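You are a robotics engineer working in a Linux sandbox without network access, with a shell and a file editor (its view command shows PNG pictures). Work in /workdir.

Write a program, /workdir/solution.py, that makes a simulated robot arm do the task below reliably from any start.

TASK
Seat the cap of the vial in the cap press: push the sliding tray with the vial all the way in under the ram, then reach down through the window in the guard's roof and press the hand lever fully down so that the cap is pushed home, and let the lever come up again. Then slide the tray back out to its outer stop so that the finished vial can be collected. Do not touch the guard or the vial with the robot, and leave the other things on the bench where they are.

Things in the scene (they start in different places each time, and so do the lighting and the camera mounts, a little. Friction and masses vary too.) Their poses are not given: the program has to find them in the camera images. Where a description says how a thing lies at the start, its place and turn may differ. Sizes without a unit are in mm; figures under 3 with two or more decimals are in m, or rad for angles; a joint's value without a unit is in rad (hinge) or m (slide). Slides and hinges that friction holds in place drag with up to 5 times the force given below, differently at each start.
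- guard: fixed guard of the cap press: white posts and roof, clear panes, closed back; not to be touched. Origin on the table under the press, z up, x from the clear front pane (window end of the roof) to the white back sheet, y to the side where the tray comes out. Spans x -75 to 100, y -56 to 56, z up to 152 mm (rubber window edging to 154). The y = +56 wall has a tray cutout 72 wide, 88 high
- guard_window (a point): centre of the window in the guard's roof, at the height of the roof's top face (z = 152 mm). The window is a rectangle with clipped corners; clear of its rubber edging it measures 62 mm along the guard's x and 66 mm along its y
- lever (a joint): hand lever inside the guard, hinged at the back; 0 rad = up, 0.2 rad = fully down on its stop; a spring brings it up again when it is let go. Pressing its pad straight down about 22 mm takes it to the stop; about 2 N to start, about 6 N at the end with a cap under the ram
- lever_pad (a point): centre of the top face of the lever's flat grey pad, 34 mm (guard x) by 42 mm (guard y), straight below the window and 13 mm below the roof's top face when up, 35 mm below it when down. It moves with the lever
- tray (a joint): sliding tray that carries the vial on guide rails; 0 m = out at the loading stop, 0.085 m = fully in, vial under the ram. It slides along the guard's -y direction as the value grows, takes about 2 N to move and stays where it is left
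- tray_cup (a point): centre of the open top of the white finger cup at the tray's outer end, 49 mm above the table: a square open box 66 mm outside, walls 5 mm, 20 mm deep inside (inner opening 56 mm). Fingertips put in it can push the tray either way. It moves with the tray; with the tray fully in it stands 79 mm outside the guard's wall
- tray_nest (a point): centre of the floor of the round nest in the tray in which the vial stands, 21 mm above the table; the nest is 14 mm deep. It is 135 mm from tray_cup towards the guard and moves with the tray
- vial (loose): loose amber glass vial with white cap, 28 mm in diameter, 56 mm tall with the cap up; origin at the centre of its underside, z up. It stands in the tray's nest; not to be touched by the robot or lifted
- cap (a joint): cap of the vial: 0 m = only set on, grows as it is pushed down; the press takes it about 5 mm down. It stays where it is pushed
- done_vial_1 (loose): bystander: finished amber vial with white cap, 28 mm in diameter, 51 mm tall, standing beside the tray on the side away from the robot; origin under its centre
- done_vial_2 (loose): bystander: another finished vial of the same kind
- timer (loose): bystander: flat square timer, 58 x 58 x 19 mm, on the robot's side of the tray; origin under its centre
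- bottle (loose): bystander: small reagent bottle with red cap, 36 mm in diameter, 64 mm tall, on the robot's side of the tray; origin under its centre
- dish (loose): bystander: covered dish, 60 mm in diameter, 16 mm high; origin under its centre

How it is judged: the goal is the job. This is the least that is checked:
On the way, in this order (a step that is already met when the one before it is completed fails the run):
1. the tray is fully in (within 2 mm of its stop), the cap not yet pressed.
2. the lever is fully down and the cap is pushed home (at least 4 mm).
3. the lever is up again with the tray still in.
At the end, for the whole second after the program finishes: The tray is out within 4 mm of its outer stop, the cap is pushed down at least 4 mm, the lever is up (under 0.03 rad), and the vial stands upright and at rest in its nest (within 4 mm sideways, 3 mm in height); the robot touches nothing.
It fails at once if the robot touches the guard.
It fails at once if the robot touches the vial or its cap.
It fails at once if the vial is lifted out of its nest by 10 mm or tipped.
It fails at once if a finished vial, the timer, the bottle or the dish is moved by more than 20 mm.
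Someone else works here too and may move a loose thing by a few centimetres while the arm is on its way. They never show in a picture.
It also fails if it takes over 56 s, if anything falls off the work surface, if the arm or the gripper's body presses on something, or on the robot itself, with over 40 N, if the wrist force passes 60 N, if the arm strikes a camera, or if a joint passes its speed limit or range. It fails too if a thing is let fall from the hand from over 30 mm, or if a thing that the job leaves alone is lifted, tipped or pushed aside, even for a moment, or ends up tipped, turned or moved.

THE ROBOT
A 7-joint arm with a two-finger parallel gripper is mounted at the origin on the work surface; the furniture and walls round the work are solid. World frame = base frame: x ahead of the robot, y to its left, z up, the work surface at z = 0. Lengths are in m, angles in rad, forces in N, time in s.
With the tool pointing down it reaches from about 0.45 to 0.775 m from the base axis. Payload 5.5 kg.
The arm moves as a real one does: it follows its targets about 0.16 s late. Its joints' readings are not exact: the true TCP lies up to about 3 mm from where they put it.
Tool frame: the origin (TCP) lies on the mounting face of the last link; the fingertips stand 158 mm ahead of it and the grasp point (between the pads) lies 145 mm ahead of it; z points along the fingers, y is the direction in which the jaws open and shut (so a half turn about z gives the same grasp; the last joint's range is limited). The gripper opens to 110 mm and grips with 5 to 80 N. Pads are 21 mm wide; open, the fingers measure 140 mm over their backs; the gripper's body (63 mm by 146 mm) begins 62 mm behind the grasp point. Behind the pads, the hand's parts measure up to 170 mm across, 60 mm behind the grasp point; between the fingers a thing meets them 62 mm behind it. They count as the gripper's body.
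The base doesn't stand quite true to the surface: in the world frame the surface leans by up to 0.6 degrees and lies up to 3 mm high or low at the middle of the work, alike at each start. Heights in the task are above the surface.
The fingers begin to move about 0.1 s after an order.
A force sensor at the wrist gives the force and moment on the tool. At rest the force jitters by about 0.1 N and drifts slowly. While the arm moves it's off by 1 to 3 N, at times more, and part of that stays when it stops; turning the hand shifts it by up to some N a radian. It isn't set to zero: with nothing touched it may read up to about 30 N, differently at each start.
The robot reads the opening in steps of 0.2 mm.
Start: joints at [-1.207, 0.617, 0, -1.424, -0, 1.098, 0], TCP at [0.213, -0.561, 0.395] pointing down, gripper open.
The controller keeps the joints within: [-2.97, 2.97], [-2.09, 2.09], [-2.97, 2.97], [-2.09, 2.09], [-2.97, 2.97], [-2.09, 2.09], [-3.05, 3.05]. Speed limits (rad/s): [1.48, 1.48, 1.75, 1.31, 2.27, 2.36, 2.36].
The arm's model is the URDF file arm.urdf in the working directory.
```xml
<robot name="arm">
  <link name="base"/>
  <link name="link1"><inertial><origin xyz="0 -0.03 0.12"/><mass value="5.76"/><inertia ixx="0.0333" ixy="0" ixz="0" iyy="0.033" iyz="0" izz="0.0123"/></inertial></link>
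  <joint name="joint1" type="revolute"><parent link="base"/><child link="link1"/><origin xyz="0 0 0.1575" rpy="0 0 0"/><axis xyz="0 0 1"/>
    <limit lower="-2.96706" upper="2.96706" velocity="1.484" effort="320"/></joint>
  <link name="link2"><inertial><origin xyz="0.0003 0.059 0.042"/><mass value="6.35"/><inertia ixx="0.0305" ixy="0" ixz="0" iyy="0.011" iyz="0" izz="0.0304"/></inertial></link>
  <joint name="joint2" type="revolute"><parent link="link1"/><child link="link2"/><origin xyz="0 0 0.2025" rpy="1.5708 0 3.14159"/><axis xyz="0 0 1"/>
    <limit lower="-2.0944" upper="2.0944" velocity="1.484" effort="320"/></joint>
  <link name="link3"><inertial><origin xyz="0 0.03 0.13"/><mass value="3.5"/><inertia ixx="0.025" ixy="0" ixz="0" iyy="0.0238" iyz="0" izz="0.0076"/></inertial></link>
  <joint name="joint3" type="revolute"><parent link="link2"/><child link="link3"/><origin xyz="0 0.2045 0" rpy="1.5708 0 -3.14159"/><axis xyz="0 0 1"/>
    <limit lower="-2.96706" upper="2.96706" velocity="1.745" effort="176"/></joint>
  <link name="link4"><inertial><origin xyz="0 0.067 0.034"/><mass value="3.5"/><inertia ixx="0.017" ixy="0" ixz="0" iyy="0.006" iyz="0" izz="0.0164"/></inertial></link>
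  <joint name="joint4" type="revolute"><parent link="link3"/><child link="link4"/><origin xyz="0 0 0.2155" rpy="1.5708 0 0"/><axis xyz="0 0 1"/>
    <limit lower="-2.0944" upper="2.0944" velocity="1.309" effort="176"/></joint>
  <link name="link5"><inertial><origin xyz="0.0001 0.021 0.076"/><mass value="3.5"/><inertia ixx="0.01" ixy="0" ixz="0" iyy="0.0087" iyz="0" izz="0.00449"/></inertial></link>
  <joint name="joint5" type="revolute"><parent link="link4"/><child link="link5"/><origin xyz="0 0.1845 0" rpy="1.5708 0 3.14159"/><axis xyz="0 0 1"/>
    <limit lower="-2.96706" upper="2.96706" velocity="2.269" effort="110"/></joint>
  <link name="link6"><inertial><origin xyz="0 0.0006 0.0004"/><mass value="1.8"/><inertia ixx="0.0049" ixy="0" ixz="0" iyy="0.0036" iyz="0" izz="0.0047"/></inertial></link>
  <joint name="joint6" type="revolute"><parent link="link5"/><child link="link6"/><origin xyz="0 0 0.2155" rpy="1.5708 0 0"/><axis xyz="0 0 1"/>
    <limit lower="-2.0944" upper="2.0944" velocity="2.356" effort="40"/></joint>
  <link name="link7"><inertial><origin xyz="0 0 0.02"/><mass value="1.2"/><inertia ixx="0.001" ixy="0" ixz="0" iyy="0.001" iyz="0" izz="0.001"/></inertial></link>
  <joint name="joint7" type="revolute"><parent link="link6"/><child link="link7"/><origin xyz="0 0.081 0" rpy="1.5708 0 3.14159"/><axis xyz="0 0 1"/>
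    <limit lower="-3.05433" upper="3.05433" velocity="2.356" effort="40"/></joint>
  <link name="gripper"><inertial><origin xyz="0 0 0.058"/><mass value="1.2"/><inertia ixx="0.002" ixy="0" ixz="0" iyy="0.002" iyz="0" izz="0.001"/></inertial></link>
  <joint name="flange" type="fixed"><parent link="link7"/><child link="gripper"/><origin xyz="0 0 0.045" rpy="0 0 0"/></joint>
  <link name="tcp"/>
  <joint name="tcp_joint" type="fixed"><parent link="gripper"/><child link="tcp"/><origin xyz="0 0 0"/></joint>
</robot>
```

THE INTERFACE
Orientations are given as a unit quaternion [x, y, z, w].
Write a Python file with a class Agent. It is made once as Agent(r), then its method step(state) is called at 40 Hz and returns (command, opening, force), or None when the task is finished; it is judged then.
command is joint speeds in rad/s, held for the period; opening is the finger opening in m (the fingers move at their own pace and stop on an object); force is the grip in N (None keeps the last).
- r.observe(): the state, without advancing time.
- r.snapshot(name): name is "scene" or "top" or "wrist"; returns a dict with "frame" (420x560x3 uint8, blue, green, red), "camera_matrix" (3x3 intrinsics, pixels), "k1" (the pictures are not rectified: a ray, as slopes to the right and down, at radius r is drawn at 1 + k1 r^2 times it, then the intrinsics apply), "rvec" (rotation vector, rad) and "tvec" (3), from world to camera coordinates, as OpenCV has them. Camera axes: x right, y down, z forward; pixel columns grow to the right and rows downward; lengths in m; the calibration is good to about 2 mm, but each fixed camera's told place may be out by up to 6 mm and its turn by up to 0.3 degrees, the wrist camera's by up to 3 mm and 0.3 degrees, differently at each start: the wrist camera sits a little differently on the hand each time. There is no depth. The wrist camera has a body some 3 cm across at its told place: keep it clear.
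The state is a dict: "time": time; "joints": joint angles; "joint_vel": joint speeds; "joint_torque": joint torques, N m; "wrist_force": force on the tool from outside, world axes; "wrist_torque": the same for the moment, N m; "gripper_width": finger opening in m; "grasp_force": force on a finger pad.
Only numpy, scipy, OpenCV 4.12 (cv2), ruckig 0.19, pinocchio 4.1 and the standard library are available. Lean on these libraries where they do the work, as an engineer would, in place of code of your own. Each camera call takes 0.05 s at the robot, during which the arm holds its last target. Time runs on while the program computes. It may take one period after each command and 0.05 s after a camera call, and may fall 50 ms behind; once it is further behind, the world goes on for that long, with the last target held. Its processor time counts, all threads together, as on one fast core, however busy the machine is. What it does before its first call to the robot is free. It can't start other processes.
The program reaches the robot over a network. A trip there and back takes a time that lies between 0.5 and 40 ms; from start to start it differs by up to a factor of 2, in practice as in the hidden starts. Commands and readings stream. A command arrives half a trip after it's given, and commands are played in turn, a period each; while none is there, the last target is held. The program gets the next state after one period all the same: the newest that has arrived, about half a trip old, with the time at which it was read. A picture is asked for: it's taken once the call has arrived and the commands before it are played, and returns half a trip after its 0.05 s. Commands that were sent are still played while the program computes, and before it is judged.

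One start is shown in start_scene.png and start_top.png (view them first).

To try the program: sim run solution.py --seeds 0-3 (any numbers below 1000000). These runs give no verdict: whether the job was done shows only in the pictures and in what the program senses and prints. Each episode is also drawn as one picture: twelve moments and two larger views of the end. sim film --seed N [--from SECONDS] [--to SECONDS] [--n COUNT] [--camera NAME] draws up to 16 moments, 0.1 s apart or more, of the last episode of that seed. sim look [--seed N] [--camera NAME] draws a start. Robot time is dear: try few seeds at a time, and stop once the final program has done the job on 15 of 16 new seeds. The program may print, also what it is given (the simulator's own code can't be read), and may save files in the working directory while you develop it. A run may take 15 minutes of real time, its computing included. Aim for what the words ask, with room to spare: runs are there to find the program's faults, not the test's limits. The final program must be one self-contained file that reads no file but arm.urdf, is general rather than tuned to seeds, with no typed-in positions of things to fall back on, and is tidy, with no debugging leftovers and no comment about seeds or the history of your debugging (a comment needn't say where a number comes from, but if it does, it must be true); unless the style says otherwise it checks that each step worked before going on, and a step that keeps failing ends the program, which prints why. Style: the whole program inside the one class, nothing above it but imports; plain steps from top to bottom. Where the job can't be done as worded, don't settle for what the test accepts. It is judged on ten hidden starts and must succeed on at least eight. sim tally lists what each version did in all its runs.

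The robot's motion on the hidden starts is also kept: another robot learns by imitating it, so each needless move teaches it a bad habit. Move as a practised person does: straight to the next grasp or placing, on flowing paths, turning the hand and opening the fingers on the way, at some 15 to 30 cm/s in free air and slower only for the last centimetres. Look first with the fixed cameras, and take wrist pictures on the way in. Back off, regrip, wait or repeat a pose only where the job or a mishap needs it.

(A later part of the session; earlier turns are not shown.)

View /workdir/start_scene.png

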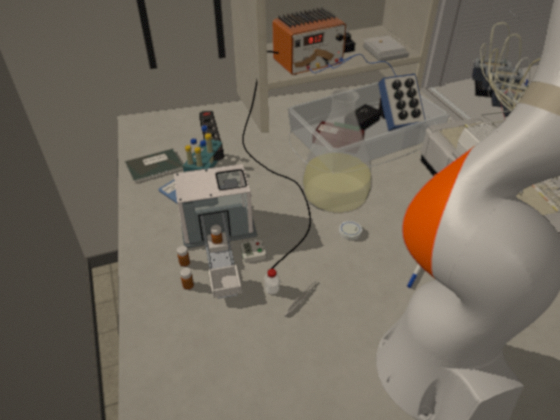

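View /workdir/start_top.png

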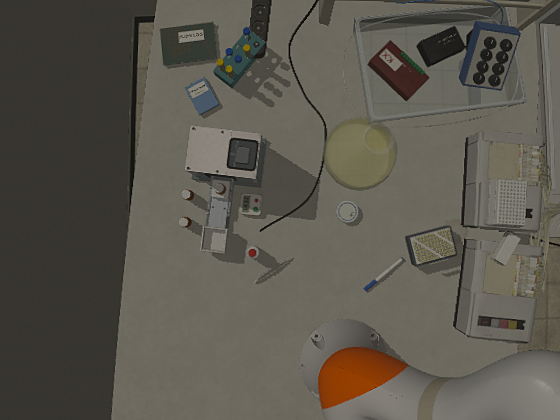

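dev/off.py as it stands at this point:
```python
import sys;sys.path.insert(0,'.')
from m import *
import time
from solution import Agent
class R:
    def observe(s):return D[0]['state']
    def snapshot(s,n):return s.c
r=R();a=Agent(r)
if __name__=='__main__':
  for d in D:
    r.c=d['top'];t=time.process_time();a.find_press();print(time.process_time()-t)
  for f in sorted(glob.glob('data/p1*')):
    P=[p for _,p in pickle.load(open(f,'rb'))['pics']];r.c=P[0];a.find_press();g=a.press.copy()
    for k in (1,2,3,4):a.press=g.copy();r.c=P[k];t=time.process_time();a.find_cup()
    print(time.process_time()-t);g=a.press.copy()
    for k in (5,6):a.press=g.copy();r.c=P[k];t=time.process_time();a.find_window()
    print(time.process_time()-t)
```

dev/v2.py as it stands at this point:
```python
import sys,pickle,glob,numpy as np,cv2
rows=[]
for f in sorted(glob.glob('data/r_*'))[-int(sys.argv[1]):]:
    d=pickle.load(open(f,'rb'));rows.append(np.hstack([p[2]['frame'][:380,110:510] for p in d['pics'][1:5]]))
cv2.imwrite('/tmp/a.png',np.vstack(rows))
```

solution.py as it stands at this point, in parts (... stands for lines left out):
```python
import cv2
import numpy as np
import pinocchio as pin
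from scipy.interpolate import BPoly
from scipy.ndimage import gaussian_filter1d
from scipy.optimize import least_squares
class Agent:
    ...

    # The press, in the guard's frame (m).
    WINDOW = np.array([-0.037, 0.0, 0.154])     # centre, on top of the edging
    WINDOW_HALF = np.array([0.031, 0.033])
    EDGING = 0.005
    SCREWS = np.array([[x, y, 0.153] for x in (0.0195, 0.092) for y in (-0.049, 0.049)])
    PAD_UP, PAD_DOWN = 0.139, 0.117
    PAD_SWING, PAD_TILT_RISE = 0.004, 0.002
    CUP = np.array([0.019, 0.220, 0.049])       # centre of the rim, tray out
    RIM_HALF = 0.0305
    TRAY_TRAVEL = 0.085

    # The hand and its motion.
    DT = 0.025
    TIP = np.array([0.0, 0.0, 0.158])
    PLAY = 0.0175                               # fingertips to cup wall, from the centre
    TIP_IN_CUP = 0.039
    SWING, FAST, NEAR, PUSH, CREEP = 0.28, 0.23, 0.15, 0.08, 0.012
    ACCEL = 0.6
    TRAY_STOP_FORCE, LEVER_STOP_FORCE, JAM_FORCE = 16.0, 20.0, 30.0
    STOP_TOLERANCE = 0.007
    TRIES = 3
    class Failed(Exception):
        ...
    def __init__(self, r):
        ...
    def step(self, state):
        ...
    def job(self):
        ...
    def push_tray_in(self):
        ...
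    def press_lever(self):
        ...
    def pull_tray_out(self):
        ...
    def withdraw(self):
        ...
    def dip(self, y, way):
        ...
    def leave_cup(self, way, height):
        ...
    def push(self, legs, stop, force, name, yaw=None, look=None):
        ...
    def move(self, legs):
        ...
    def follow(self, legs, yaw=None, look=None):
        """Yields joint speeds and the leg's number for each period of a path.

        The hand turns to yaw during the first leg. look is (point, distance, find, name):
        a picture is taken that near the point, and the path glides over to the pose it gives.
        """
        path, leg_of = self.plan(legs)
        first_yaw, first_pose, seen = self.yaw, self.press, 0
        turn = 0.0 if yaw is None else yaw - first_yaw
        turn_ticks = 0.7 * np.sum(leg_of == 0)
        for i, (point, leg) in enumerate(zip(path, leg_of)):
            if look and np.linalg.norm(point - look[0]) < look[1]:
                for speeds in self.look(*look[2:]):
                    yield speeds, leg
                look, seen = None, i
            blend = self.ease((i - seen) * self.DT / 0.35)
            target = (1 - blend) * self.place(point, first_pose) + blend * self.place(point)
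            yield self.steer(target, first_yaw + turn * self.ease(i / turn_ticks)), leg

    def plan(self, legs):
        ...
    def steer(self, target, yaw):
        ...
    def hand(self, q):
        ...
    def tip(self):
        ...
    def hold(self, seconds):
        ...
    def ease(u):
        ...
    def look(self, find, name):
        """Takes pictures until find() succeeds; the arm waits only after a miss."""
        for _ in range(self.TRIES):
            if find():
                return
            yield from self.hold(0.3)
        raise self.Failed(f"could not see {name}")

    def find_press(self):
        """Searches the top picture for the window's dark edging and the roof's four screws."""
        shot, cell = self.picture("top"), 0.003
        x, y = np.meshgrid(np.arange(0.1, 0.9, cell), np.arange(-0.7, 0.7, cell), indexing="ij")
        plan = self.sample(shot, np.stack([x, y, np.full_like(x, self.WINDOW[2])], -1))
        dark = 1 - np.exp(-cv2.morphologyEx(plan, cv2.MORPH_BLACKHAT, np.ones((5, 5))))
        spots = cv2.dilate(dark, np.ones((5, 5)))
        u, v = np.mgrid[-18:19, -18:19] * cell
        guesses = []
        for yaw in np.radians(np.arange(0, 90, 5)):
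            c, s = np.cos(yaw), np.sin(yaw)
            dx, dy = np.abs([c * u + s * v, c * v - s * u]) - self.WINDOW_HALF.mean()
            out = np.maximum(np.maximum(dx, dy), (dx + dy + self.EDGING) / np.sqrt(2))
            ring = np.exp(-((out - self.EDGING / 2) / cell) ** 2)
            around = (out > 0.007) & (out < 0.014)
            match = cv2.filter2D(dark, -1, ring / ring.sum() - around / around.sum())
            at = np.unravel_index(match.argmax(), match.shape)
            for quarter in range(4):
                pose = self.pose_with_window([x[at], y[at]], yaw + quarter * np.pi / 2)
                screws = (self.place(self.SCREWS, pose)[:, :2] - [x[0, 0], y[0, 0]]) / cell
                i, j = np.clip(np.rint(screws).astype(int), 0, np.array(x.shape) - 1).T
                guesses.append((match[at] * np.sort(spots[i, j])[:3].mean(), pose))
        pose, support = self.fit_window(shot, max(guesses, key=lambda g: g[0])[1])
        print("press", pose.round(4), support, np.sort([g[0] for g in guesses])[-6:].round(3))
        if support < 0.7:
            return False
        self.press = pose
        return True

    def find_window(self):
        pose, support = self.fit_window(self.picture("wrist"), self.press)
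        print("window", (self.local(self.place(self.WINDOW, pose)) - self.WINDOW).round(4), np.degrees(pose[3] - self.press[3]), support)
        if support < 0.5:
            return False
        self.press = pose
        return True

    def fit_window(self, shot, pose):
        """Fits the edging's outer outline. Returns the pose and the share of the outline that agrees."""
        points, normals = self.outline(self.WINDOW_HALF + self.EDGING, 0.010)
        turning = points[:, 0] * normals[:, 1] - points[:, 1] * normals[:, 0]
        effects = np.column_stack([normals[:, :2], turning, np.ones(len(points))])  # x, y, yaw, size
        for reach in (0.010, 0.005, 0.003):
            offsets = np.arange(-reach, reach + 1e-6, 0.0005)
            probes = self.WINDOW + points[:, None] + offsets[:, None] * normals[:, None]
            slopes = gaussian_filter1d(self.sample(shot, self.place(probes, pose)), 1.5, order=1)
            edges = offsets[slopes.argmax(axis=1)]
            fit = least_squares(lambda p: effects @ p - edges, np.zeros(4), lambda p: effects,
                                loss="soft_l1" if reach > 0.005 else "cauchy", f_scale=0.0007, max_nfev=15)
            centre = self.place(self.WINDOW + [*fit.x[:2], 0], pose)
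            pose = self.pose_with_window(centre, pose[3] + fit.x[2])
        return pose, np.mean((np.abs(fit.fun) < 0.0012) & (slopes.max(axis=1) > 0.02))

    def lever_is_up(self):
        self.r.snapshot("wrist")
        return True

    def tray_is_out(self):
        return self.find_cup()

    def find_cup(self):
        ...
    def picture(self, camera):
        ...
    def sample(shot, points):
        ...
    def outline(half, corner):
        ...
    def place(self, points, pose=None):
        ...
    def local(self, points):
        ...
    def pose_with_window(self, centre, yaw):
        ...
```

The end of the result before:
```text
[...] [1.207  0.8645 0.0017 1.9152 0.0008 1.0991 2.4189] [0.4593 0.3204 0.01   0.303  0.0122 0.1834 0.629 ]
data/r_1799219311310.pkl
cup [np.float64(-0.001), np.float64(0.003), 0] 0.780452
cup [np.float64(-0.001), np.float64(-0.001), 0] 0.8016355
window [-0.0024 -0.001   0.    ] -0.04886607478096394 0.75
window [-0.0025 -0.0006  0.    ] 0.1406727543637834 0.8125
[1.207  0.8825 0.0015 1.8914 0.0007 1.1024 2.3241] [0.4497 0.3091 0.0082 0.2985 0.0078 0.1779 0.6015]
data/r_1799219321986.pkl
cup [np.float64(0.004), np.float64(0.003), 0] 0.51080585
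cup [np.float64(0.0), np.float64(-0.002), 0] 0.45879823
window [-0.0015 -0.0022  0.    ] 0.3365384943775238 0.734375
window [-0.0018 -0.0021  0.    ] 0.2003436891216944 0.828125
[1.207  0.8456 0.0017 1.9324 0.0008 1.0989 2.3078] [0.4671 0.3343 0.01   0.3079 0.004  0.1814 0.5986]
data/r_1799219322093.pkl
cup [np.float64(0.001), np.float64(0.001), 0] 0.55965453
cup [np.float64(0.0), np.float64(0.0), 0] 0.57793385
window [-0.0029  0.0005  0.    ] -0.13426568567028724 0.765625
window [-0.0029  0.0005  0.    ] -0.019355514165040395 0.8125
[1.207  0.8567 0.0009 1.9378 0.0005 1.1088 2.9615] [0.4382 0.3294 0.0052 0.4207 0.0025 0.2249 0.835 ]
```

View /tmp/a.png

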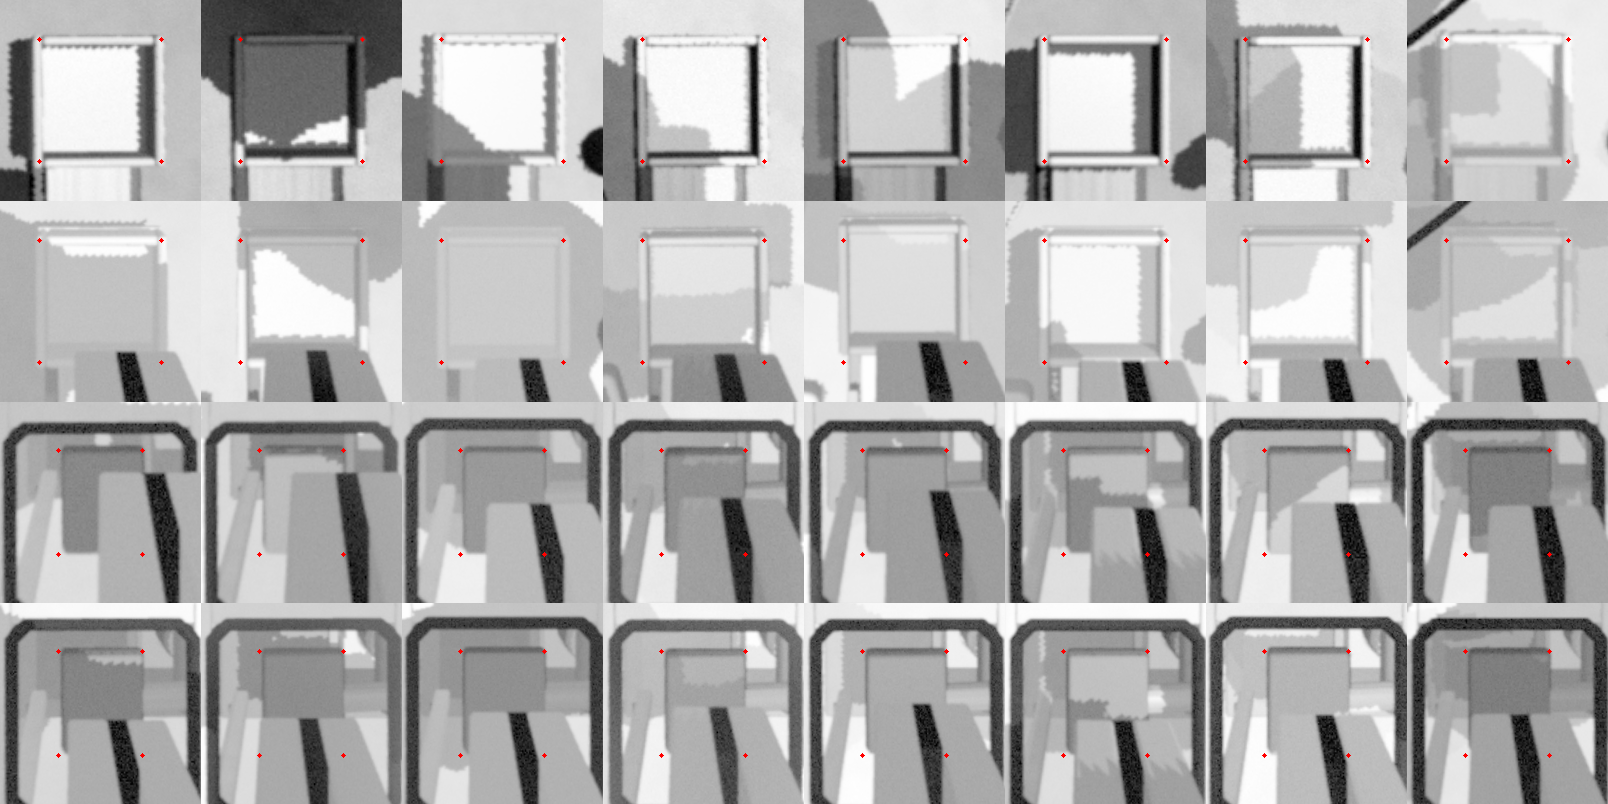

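```bash
cd /workdir; python3 - <<'E'
s=open('solution.py').read()
def rep(a,b):
    global s
    assert a in s,a
    s=s.replace(a,b)
rep('''        self.r.snapshot("wrist")
        return True

    def tray_is_out(self):
        return self.find_cup()
''','''        """Looks for the shaded near edge of the pad where it lies, seen from the window, when up."""
        shot = self.picture("wrist")
        pose, _ = self.fit_window(shot, self.press)
        x, y = np.meshgrid(np.linspace(-0.012, 0.012, 13), np.arange(-9, 10) * 0.0005 + self.PAD_EDGE)
        probes = np.stack([x + self.WINDOW[0], y, np.full_like(x, self.PAD_UP)], -1)
        light = self.sample(shot, self.place(probes, pose))
        darker = np.minimum(light[:-10], light[10:]) - light[5:-5]
        self.dbg = np.median(darker, axis=1)
        return np.median(darker, axis=1).max() > 0.03
''')
rep("    PAD_SWING, PAD_TILT_RISE = 0.004, 0.002\n","    PAD_SWING, PAD_TILT_RISE = 0.002, 0.003\n    PAD_EDGE = 0.021\n")
rep("0.7 * np.sum(leg_of == 0)","0.9 * np.sum(leg_of == 0)")
rep('''        print("press", pose.round(4), support, np.sort([g[0] for g in guesses])[-6:].round(3))\n''','''        self.dbg = guesses, support\n''')
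open('solution.py','w').write(s)
E
cat > dev/v4.py <<'E'
from off import *
for f in sorted(glob.glob('data/r_*'))[-8:]:
    P=pickle.load(open(f,'rb'))['pics'];r.c=P[3][2];a.press=P[3][3];a.PAD_UP=.139;a.lever_is_up();print(a.dbg.round(2),end=' wrong height: ')
    for z in (.161,.150,.128,.117):a.PAD_UP=z;a.lever_is_up();print(round(float(a.dbg.max()),3),end=' ')
    print()
E
python3 dev/v4.py
mkdir -p data/look; for s in $(seq 100 139); do p=$(sim look --seed $s --camera top | sed 's/picture: //'); mv $p data/look/$s.png; done
cat > dev/v5.py <<'E'
from off import *
T=[]
for f in sorted(glob.glob('data/look/*')):
    r.c=dict(D[0]['top'],frame=cv2.imread(f));ok=a.find_press();G,sup=a.dbg;g=a.press
    b=max(x[0] for x in G);o=max(x[0] for x in G if np.linalg.norm(x[1][:2]-g[:2])>.02)
    C=a.place(a.CUP);Wn=a.place(a.WINDOW)
    print(f[-7:],ok,g[:2],round(np.degrees(g[3])),round(sup,2),round(b,3),round(o,3),'cup r',round(np.hypot(*C[:2]),3),'q7',round(g[3]+np.pi/2-np.arctan2(Wn[1],Wn[0]),2),'flask',round(np.hypot(Wn[0]-.56,Wn[1]+.035),3))
    X,Y=np.meshgrid(np.arange(-.1,.12,.0014),np.arange(.27,-.07,-.0014));T.append(np.exp(a.sample(a.picture(''),a.place(np.stack([X,Y,0*X+.15],-1)))).clip(0,255))
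cv2.imwrite('/tmp/a.png',np.vstack([np.hstack(T[i:i+10]) for i in range(0,40,10)]).astype(np.uint8))
E
python3 dev/v5.py
```

View /tmp/a.png

```text
[-0.51 -0.34 -0.05  0.13  0.23  0.35  0.32  0.05 -0.16] wrong height: 0.005 -0.019 0.043 -0.011 
[-0.25 -0.1   0.12  0.24  0.27  0.25  0.1  -0.12 -0.26] wrong height: -0.0 -0.019 -0.033 -0.043 
[-0.44 -0.4  -0.14  0.27  0.43  0.44  0.4   0.14 -0.27] wrong height: 0.004 -0.005 0.113 -0.011 
[-0.26  0.13  0.43  0.44  0.42  0.26 -0.13 -0.46 -0.56] wrong height: -0.01 0.096 -0.017 -0.009 
[-0.51 -0.09  0.49  0.61  0.6   0.51  0.09 -0.49 -0.68] wrong height: 0.002 -0.03 -0.043 -0.014 
[-0.57 -0.3   0.04  0.18  0.31  0.42  0.3  -0.04 -0.18] wrong height: -0.001 -0.032 0.001 -0.016 
[-0.59 -0.56 -0.14  0.46  0.57  0.59  0.56  0.14 -0.46] wrong height: 0.004 -0.002 0.106 -0.018 
[-0.35 -0.1   0.25  0.34  0.39  0.35  0.1  -0.37 -0.77] wrong height: -0.001 -0.006 -0.105 -0.049 
100.png True [0.5389 0.2798] 54 1.0 0.12 0.087 cup r 0.563 q7 2.07 flask 0.288
101.png True [0.5293 0.2905] 55 1.0 0.226 0.169 cup r 0.563 q7 2.05 flask 0.3
102.png True [0.571  0.2256] 67 1.0 0.152 0.099 cup r 0.5 q7 2.41 flask 0.227
103.png True [0.5413 0.2458] 84 1.0 0.205 0.125 cup r 0.434 q7 2.66 flask 0.245
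104.png True [0.6233 0.2113] 58 1.0 0.223 0.16 cup r 0.564 q7 2.29 flask 0.219
105.png True [0.5494 0.3212] 71 1.0 0.23 0.191 cup r 0.538 q7 2.32 flask 0.322
106.png True [0.5636 0.2094] 77 1.0 0.21 0.126 cup r 0.45 q7 2.61 flask 0.208
107.png True [0.5234 0.2937] 78 1.0 0.22 0.163 cup r 0.477 q7 2.46 flask 0.296
108.png True [0.5773 0.1902] 64 1.0 0.284 0.213 cup r 0.492 q7 2.42 flask 0.192
109.png True [0.5463 0.2413] 57 1.0 0.287 0.253 cup r 0.529 q7 2.19 flask 0.247
110.png True [0.5253 0.257 ] 61 1.0 0.225 0.154 cup r 0.513 q7 2.21 flask 0.265
111.png True [0.6154 0.2296] 62 1.0 0.264 0.14 cup r 0.556 q7 2.33 flask 0.235
112.png True [0.5103 0.2886] 55 1.0 0.247 0.191 cup r 0.551 q7 2.04 flask 0.302
113.png True [0.5226 0.2182] 151 0.72 0.132 0.129 cup r 0.402 q7 3.86 flask 0.235
114.png True [0.5282 0.2814] 75 1.0 0.23 0.159 cup r 0.48 q7 2.44 flask 0.284
115.png True [0.5904 0.207 ] 80 1.0 0.228 0.117 cup r 0.461 q7 2.68 flask 0.207
116.png True [0.6164 0.2595] 71 1.0 0.139 0.107 cup r 0.542 q7 2.45 flask 0.263
117.png True [0.5403 0.271 ] 58 1.0 0.213 0.093 cup r 0.545 q7 2.15 flask 0.277
118.png True [0.6122 0.2451] 59 1.0 0.245 0.189 cup r 0.571 q7 2.26 flask 0.25
119.png True [0.5826 0.2654] 60 1.0 0.213 0.145 cup r 0.563 q7 2.22 flask 0.269
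120.png True [0.563  0.2053] 59 1.0 0.263 0.186 cup r 0.508 q7 2.3 flask 0.209
121.png True [0.5201 0.2875] 58 1.0 0.09 0.066 cup r 0.542 q7 2.11 flask 0.297
122.png True [0.5934 0.2158] 57 1.0 0.157 0.084 cup r 0.547 q7 2.25 flask 0.22
123.png True [0.5697 0.2099] 71 1.0 0.194 0.118 cup r 0.475 q7 2.5 flask 0.21
124.png True [0.5756 0.2188] 82 1.0 0.188 0.125 cup r 0.449 q7 2.7 flask 0.217
125.png True [0.543 0.253] 58 1.0 0.145 0.091 cup r 0.532 q7 2.18 flask 0.259
126.png True [0.5961 0.1985] 65 1.0 0.237 0.153 cup r 0.509 q7 2.43 flask 0.201
127.png True [0.5512 0.2601] 81 0.95 0.239 0.171 cup r 0.46 q7 2.6 flask 0.259
128.png True [0.5415 0.3176] 80 0.97 0.221 0.178 cup r 0.497 q7 2.49 flask 0.317
129.png True [0.6141 0.1718] 81 1.0 0.259 0.118 cup r 0.459 q7 2.76 flask 0.177
130.png True [0.5876 0.1937] 67 1.0 0.194 0.148 cup r 0.491 q7 2.48 flask 0.195
131.png True [0.5485 0.2558] 57 1.0 0.194 0.156 cup r 0.542 q7 2.16 flask 0.262
132.png True [0.6078 0.1961] 79 1.0 0.204 0.089 cup r 0.47 q7 2.7 flask 0.199
133.png True [0.5595 0.2279] 63 1.0 0.105 0.075 cup r 0.506 q7 2.33 flask 0.23
134.png True [0.6069 0.1802] 61 1.0 0.109 0.094 cup r 0.521 q7 2.39 flask 0.185
135.png False [0.6069 0.1802] 61 0.47 0.087 0.087 cup r 0.521 q7 2.39 flask 0.185
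136.png True [0.5671 0.2381] 72 1.0 0.17 0.134 cup r 0.487 q7 2.48 flask 0.238
137.png True [0.5124 0.3014] 72 1.0 0.236 0.186 cup r 0.497 q7 2.33 flask 0.307
138.png True [0.5437 0.3035] 83 0.95 0.16 0.109 cup r 0.48 q7 2.55 flask 0.303
139.png True [0.5286 0.2404] 58 1.0 0.142 0.092 cup r 0.512 q7 2.2 flask 0.249
```

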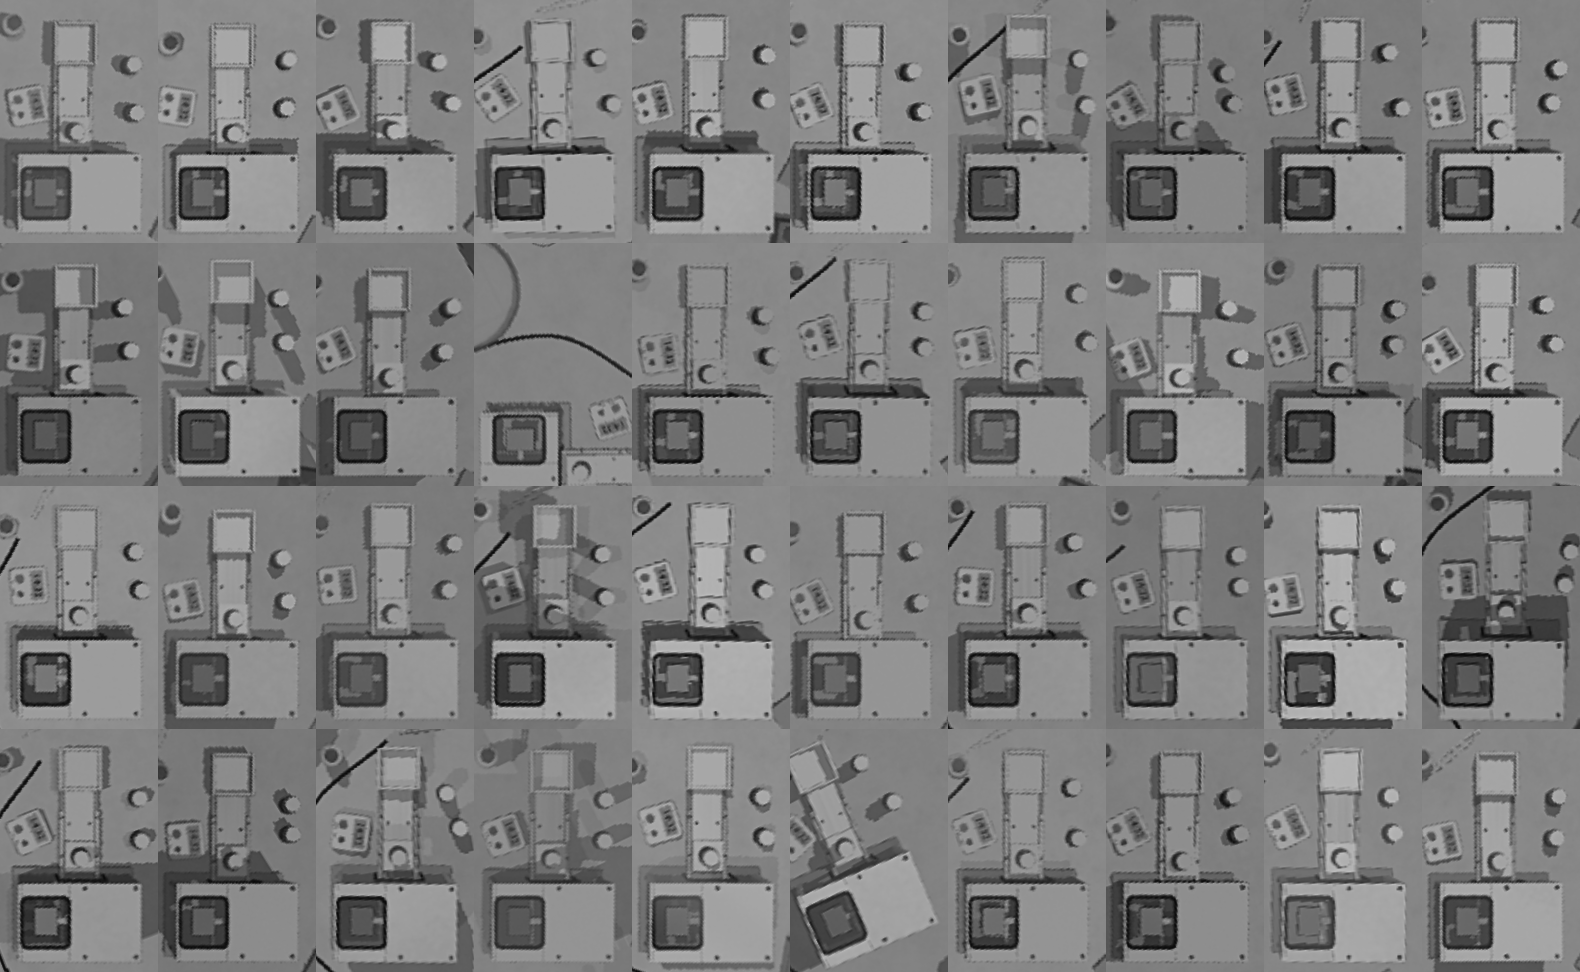

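```bash
cd /workdir; python3 - <<'E'
s=open('solution.py').read()
a=s.index('    def find_press(self)');b=s.index('    def find_window(self)')
s=s[:a]+'''    def find_press(self):
        """Finds the press in the top picture: the dark ring that has the guard's roof round it."""
        shot, guesses = self.picture("top"), []
        for centre, yaw in self.dark_rings(shot):
            for quarter in range(4):
                pose, support = self.fit_window(shot, self.pose_with_window(centre, yaw + quarter * np.pi / 2))
                pose, likeness = self.fit_roof(shot, pose)
                guesses.append((support * likeness, pose))
        score, pose = max(guesses, key=lambda guess: guess[0])
        self.dbg = guesses, score
        if score < 0.4:
            return False
        self.press = pose
        return True

    def dark_rings(self, shot):
        """Centres and turns of the four shapes at roof height most like the window's edging."""
        cell = 0.003
        x, y = np.meshgrid(np.arange(0.1, 0.9, cell), np.arange(-0.7, 0.7, cell), indexing="ij")
        light = self.sample(shot, np.stack([x, y, np.full_like(x, self.WINDOW[2])], -1))
        thin_dark = cv2.morphologyEx(light, cv2.MORPH_BLACKHAT, np.ones((5, 5)))
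        dark = np.minimum(thin_dark, 0.6) - 0.3 * light
        u, v = np.mgrid[-18:19, -18:19] * cell
        yaws, matches = np.radians(np.arange(0, 90, 7.5)), []
        for c, s in zip(np.cos(yaws), np.sin(yaws)):
            dx, dy = np.abs([c * u + s * v, c * v - s * u]) - self.WINDOW_HALF.mean()
            out = np.maximum(np.maximum(dx, dy), (dx + dy + self.EDGING) / np.sqrt(2))
            ring = np.exp(-((out - self.EDGING / 2) / cell) ** 2)
            around = (out > 0.007) & (out < 0.014)
            matches.append(cv2.filter2D(dark, -1, ring / ring.sum() - around / around.sum()))
        matches = np.array(matches)
        for _ in range(4):
            k, i, j = np.unravel_index(matches.argmax(), matches.shape)
            yield (x[i, j], y[i, j]), yaws[k]
            matches[:, np.hypot(x - x[i, j], y - y[i, j]) < 0.03] = -np.inf

    def fit_roof(self, shot, pose):
        """Turns the pose about the window onto the screws. Also rates, 0 to 1, how like the roof it looks."""
        centre = self.place(self.WINDOW, pose)
        poses = [self.pose_with_window(centre, pose[3] + turn) for turn in np.radians(np.arange(-3, 3.1, 0.25))]
        screws = self.sample(shot, np.array([self.place(self.SCREWS, p) for p in poses]))
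        best = screws.sum(axis=1).argmin()
        x, y = np.meshgrid(np.linspace(0.008, 0.092, 15), np.linspace(-0.04, 0.04, 15))
        roof = self.sample(shot, self.place(np.stack([x, y, np.full_like(x, self.SCREWS[0, 2])], -1), poses[best]))
        plain = np.mean(np.abs(roof - np.median(roof)) < 0.1)
        return poses[best], plain * np.clip((np.median(roof) - screws[best]) / 0.3, 0, 1).mean()

'''+s[b:]
open('solution.py','w').write(s)
E
sed -i "s/'cup r'.*/'rank',int(np.argmax([x[0] for x in G]))\/\/4, round(time.process_time()-t0,2))/; s/^    r.c=dict/    t0=time.process_time();r.c=dict/" dev/v5.py; python3 dev/v5.py
cat > dev/v6.py <<'E'
from off import *
for f in sorted(glob.glob('data/r_*'))[-8:]:
    P=pickle.load(open(f,'rb'))['pics'];r.c=P[0][2];a.find_press();print(a.dbg[1]);r.c=P[1][2];a.find_cup();r.c=P[2][2];a.find_window()
E
python3 dev/v6.py
```

View /tmp/a.png

```text
100.png True [0.5389 0.2797] 54 0.83 0.831 0.159 rank 0 0.17
101.png True [0.5293 0.2905] 55 0.57 0.571 0.451 rank 0 0.17
102.png True [0.571  0.2256] 67 0.75 0.749 0.356 rank 0 0.17
103.png True [0.5409 0.2459] 84 0.79 0.793 0.408 rank 0 0.16
104.png True [0.6233 0.2113] 58 1.0 1.0 0.364 rank 0 0.15
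105.png True [0.5497 0.3212] 71 0.84 0.839 0.473 rank 0 0.18
106.png True [0.5634 0.2094] 77 1.0 1.0 0.301 rank 0 0.17
107.png True [0.5235 0.2937] 77 0.7 0.701 0.317 rank 0 0.17
108.png True [0.5772 0.1903] 64 0.97 0.974 0.337 rank 0 0.19
109.png True [0.5462 0.2414] 57 1.0 1.0 0.39 rank 0 0.18
110.png True [0.5252 0.2571] 61 0.91 0.906 0.361 rank 0 0.19
111.png True [0.6154 0.2296] 62 1.0 1.0 0.348 rank 0 0.17
112.png True [0.5103 0.2886] 55 0.79 0.788 0.373 rank 0 0.18
113.png True [0.575  0.2368] 61 0.63 0.631 0.46 rank 0 0.18
114.png True [0.5282 0.2814] 75 1.0 1.0 0.423 rank 0 0.18
115.png True [0.5909 0.207 ] 79 0.95 0.945 0.365 rank 0 0.18
116.png True [0.6164 0.2596] 71 1.0 1.0 0.369 rank 0 0.18
117.png True [0.5404 0.2709] 58 0.63 0.629 0.333 rank 0 0.17
118.png True [0.6122 0.2451] 59 0.52 0.522 0.399 rank 0 0.17
119.png True [0.5826 0.2654] 60 0.81 0.806 0.331 rank 0 0.16
120.png True [0.563  0.2053] 59 0.92 0.92 0.477 rank 0 0.18
121.png True [0.52   0.2875] 58 0.54 0.541 0.338 rank 0 0.19
122.png True [0.5934 0.2158] 57 1.0 1.0 0.362 rank 0 0.19
123.png True [0.5698 0.2099] 71 1.0 1.0 0.382 rank 0 0.19
124.png True [0.5741 0.219 ] 85 0.42 0.417 0.343 rank 0 0.18
125.png True [0.5428 0.2531] 58 0.79 0.788 0.389 rank 0 0.17
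126.png True [0.5961 0.1984] 65 1.0 1.0 0.464 rank 0 0.17
127.png True [0.5512 0.2601] 81 0.97 0.969 0.353 rank 0 0.17
128.png True [0.5417 0.3176] 80 0.97 0.969 0.478 rank 0 0.18
129.png True [0.6143 0.1718] 80 1.0 1.0 0.474 rank 0 0.18
130.png True [0.5874 0.1938] 68 0.94 0.943 0.463 rank 0 0.18
131.png True [0.5488 0.2556] 56 0.56 0.563 0.263 rank 0 0.17
132.png True [0.6081 0.1959] 79 0.78 0.782 0.478 rank 0 0.17
133.png True [0.56   0.2277] 63 0.62 0.618 0.214 rank 0 0.17
134.png True [0.6072 0.18  ] 60 1.0 1.0 0.352 rank 1 0.16
135.png True [0.5924 0.1855] 86 0.41 0.415 0.337 rank 0 0.18
136.png True [0.5671 0.2381] 72 0.59 0.593 0.29 rank 0 0.18
137.png True [0.5122 0.3015] 72 1.0 1.0 0.389 rank 0 0.18
138.png True [0.5439 0.3035] 82 0.97 0.969 0.479 rank 0 0.17
139.png True [0.5283 0.2406] 59 0.84 0.839 0.37 rank 0 0.18
1.0
cup [np.float64(-0.002), np.float64(0.003), 0] 0.5790371
window [ 0.0015 -0.0014  0.    ] 0.8509747727424963 0.6875
1.0
cup [np.float64(-0.009000000000000001), np.float64(-0.006), 0] 0.4380551
window [ 0.0005 -0.0004  0.    ] 0.4952252842878436 0.6875
1.0
cup [np.float64(0.008), np.float64(0.002), 0] 0.6166045
window [-0.0036 -0.0005  0.    ] 0.06126740897417432 0.734375
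1.0
cup [np.float64(0.002), np.float64(-0.003), 0] 0.5180863
window [-0.0001 -0.0004  0.    ] 0.3478736734753386 0.765625
1.0
cup [np.float64(0.002), np.float64(0.003), 0] 0.7038434
window [-0.0004 -0.0005  0.    ] 0.28015705291145865 0.71875
1.0
cup [np.float64(-0.001), np.float64(0.003), 0] 0.779682
window [-0.0024 -0.001   0.    ] 0.06734005355176177 0.75
1.0
cup [np.float64(0.004), np.float64(0.003), 0] 0.52624327
window [-0.0016 -0.0022  0.    ] 0.45930059093726616 0.734375
0.984375
cup [np.float64(-0.001), np.float64(0.001), 0] 0.53588104
window [-0.0007  0.0005  0.    ] 0.7163949222389248 0.765625
```

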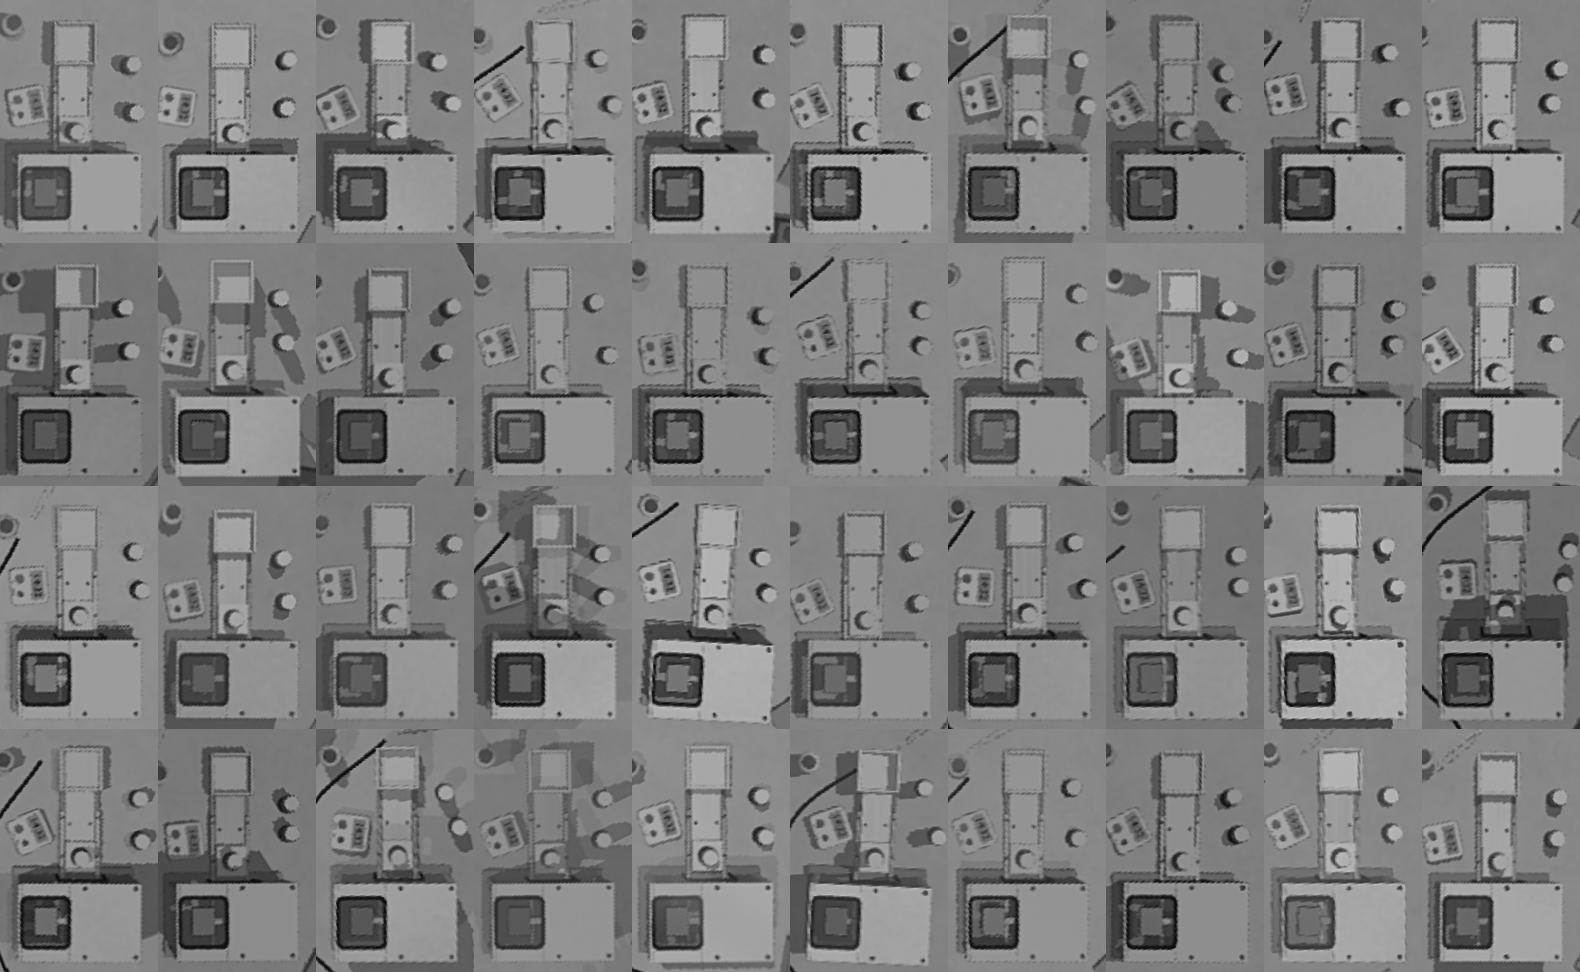

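```bash
cd /workdir; python3 - <<'E'
s=open('solution.py').read()
def rep(a,b):
    global s
    assert a in s,a
    s=s.replace(a,b)
rep('''        screws = self.sample(shot, np.array([self.place(self.SCREWS, p) for p in poses]))
        best = screws.sum(axis=1).argmin()
''','''        angles = np.arange(8) * np.pi / 4
        star = np.r_[[[0, 0, 0]], 0.006 * np.column_stack([np.cos(angles), np.sin(angles), 0 * angles])]
        light = self.sample(shot, np.concatenate([self.place(self.SCREWS[:, None] + star, p) for p in poses]))
        spots = (np.percentile(light[:, 1:], 25, axis=1) - light[:, 0]).reshape(len(poses), -1).clip(0)
        best = spots.sum(axis=1).argmax()
''')
rep("np.clip((np.median(roof) - screws[best]) / 0.3, 0, 1).mean()","np.minimum(spots[best] / 0.2, 1).mean()")
rep("the four shapes","the five shapes");rep("        for _ in range(4):\n            k, i","        for _ in range(5):\n            k, i")
open('solution.py','w').write(s)
E
cat > dev/v5.py <<'E'
from off import *
T=[]
for f in sorted(glob.glob('data/look/*')):
    res=[]
    for dz in (-.01,0,.01,.02,.03,.04,.05,.06):
        r.c=dict(D[0]['top'],frame=cv2.imread(f),tvec=np.ravel(D[0]['top']['tvec'])+[0,0,dz]);ok=a.find_press();G,sc=a.dbg;g=max(G,key=lambda x:x[0])[1]
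        res.append((sc,max(x[0] for x in G if np.linalg.norm(x[1][:2]-g[:2])>.02),dz,g,r.c))
    sc,o,dz,g,r.c=max(res,key=lambda x:x[0]);a.press=g
    print(f[-7:],round(sc,2),round(o,2),dz,np.degrees([x[3][3] for x in res]).round(1),np.round([x[0] for x in res],1))
    X,Y=np.meshgrid(np.arange(-.1,.12,.0014),np.arange(.27,-.07,-.0014));T.append(np.exp(a.sample(a.picture(''),a.place(np.stack([X,Y,0*X+.15],-1)))).clip(0,255))
cv2.imwrite('/tmp/a.png',np.vstack([np.hstack(T[i:i+10]) for i in range(0,40,10)]).astype(np.uint8))
E
python3 dev/v5.py; python3 dev/v6.py
```

```text
100.png 1.0 0.16 0.02 [53.9 54.1 54.2 54.  54.2 54.6 54.6 54. ] [0.5 0.8 0.9 1.  1.  1.  1.  0.9]
101.png 1.0 0.17 0.02 [54.6 54.8 54.9 55.1 55.2 55.1 54.9 55. ] [0.4 0.5 0.6 1.  1.  1.  1.  1. ]
102.png 1.0 0.31 0.02 [67.  67.3 67.3 66.9 67.1 66.9 66.9 67. ] [0.5 0.5 0.9 1.  1.  1.  1.  1. ]
103.png 1.0 0.36 0.02 [84.2 83.9 83.9 84.1 84.1 84.3 84.4 84.4] [0.5 0.6 0.8 1.  1.  1.  1.  0.9]
104.png 1.0 0.34 0 [57.5 57.7 57.6 57.9 58.  57.7 57.7 58. ] [0.7 1.  1.  1.  1.  1.  1.  0.8]
105.png 1.0 0.32 0.02 [70.3 70.6 70.6 70.8 70.9 71.1 71.3 71.1] [0.5 0.7 0.8 1.  1.  1.  1.  1. ]
106.png 1.0 0.2 0 [76.8 77.  76.9 77.  77.3 77.2 77.2 77.1] [0.8 1.  1.  1.  1.  1.  1.  0.8]
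107.png 1.0 0.23 0.02 [77.1 77.  77.6 77.3 77.4 77.5 77.6 77.8] [0.5 0.5 0.9 1.  1.  1.  1.  1. ]
108.png 1.0 0.35 0.01 [64.5 64.4 64.3 64.6 64.6 64.7 64.5 64.3] [0.5 0.9 1.  1.  1.  1.  1.  0.9]
109.png 1.0 0.16 -0.01 [57.6 57.5 57.6 57.8 57.6 57.4 57.6 58.1] [1.  1.  1.  1.  1.  1.  0.8 0.8]
110.png 1.0 0.26 0.01 [60.6 60.8 60.5 60.7 60.8 60.5 60.7 60.9] [0.5 0.8 1.  1.  1.  1.  1.  1. ]
111.png 1.0 0.34 0 [61.5 61.6 61.6 61.7 61.5 61.6 61.7 61.9] [0.8 1.  1.  1.  1.  1.  1.  0.7]
112.png 1.0 0.38 0.02 [54.5 54.8 54.6 54.6 54.8 54.3 54.5 54.7] [0.5 0.5 1.  1.  1.  1.  1.  1. ]
113.png 1.0 0.29 0.02 [64.4 61.2 61.3 61.3 61.5 61.7 61.9 61.8] [0.2 0.5 0.6 1.  1.  1.  1.  1. ]
114.png 1.0 0.32 0 [74.5 74.9 74.8 74.6 74.6 74.6 74.9 74.7] [0.6 1.  1.  1.  1.  1.  1.  1. ]
115.png 1.0 0.33 0.02 [78.7 78.6 78.9 79.  79.  79.2 78.9 78.9] [0.5 0.7 1.  1.  1.  1.  1.  1. ]
116.png 1.0 0.22 0 [71.4 71.1 70.9 70.7 71.2 71.2 70.7 70.7] [0.7 1.  1.  1.  1.  1.  0.9 0.6]
117.png 1.0 0.33 0.02 [57.3 57.6 57.5 57.7 57.9 57.6 57.9 58. ] [0.5 0.5 0.5 1.  1.  1.  1.  1. ]
118.png 1.0 0.21 0.03 [86.6 59.4 59.6 59.3 58.9 59.1 59.4 59.4] [0.2 0.5 0.5 1.  1.  1.  1.  1. ]
119.png 1.0 0.33 0.02 [59.  59.1 59.6 59.5 59.4 59.5 59.4 59.2] [0.4 0.5 0.9 1.  1.  1.  1.  1. ]
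120.png 1.0 0.3 0.01 [59.2 59.1 59.8 59.9 59.9 59.7 59.8 59.6] [0.5 0.8 1.  1.  1.  1.  1.  1. ]
121.png 1.0 0.16 0.03 [235.6  58.1  57.8  58.   57.9  57.9  58.2  58. ] [0.2 0.3 0.6 0.9 1.  1.  1.  1. ]
122.png 1.0 0.22 0 [56.8 56.8 56.9 56.8 57.2 57.5 57.4 57.3] [0.7 1.  1.  1.  1.  1.  1.  0.8]
123.png 1.0 0.19 0.01 [70.3 70.5 70.5 70.8 71.  71.1 71.  71. ] [0.5 0.8 1.  1.  1.  1.  1.  0.9]
124.png 1.0 0.35 0.04 [84.6 84.6 81.5 81.6 81.3 81.8 81.9 81.8] [0.2 0.2 0.7 1.  1.  1.  1.  1. ]
125.png 1.0 0.35 0.01 [58.  58.1 58.1 58.1 58.4 58.2 58.  57.7] [0.5 0.6 1.  1.  1.  1.  1.  1. ]
126.png 1.0 0.33 -0.01 [65.3 65.2 65.2 65.2 65.3 65.1 64.8 64.4] [1.  1.  1.  1.  1.  1.  0.8 0.5]
127.png 0.97 0.35 0 [81.3 81.3 81.  81.  81.2 81.6 81.3 81.5] [0.5 1.  1.  0.9 1.  0.9 1.  0.8]
128.png 1.0 0.18 0.01 [80.1 80.  80.2 80.2 80.2 80.3 80.4 80.4] [0.8 1.  1.  1.  1.  1.  1.  0.9]
129.png 1.0 0.26 0 [79.9 80.3 80.1 80.2 80.2 80.  80.2 80.2] [1.  1.  1.  1.  1.  1.  0.8 0.5]
130.png 1.0 0.35 0.01 [67.3 67.5 67.5 67.5 67.4 67.3 67.4 67.2] [0.5 0.8 1.  1.  1.  1.  1.  0.9]
131.png 1.0 0.35 0.03 [56.6 56.4 56.4 56.5 56.6 56.7 56.8 56.8] [0.3 0.5 0.5 0.9 1.  1.  1.  1. ]
132.png 1.0 0.35 0.01 [79.  79.2 78.9 79.1 79.3 79.2 78.9 78.7] [0.4 0.5 1.  1.  1.  1.  1.  1. ]
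133.png 1.0 0.11 0.02 [62.5 62.6 62.6 62.7 63.  63.2 63.1 63. ] [0.3 0.5 0.6 1.  1.  1.  1.  1. ]
134.png 1.0 0.37 0.01 [60.5 60.5 60.4 60.6 60.5 60.3 60.4 60.3] [0.5 1.  1.  1.  1.  1.  1.  1. ]
135.png 1.0 0.33 0.03 [85.8 86.1 83.2 83.4 83.  83.3 83.1 83.1] [0.3 0.3 0.5 0.7 1.  1.  1.  1. ]
136.png 1.0 0.34 0.02 [71.2 71.9 71.9 71.8 71.9 72.  72.  71.9] [0.5 0.5 0.5 1.  1.  1.  1.  1. ]
137.png 1.0 0.35 0 [71.8 71.8 71.7 71.3 71.5 71.4 71.5 71.6] [0.7 1.  1.  1.  1.  1.  1.  0.8]
138.png 0.98 0.25 0.05 [82.1 82.4 82.5 82.3 82.2 82.4 82.2 82.3] [0.5 0.7 1.  0.9 1.  0.8 1.  0.9]
139.png 1.0 0.36 0.02 [58.7 58.5 58.7 58.5 58.5 58.3 58.4 58.1] [0.5 0.6 0.9 1.  1.  1.  1.  1. ]
1.0
cup [np.float64(-0.003), np.float64(0.003), 0] 0.58261347
window [ 0.0024 -0.0013  0.    ] 1.1652209317854987 0.6875
1.0
cup [np.float64(-0.009000000000000001), np.float64(-0.006), 0] 0.4380551
window [ 0.0005 -0.0004  0.    ] 0.4952252842878436 0.6875
1.0
cup [np.float64(0.008), np.float64(0.002), 0] 0.6166045
window [-0.0036 -0.0005  0.    ] 0.06126740897417432 0.734375
1.0
cup [np.float64(0.001), np.float64(-0.003), 0] 0.5689696
window [ 0.0009 -0.0003  0.    ] 0.6741280652427587 0.75
1.0
cup [np.float64(0.002), np.float64(0.003), 0] 0.7038434
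window [-0.0004 -0.0005  0.    ] 0.28015705291145865 0.71875
1.0
cup [np.float64(-0.001), np.float64(0.003), 0] 0.779682
window [-0.0024 -0.001   0.    ] 0.06734005355176177 0.75
1.0
cup [np.float64(0.004), np.float64(0.003), 0] 0.52624327
window [-0.0016 -0.0022  0.    ] 0.45930059093726616 0.734375
0.984375
cup [np.float64(-0.001), np.float64(0.001), 0] 0.53588104
window [-0.0007  0.0005  0.    ] 0.7163949222389248 0.765625
```

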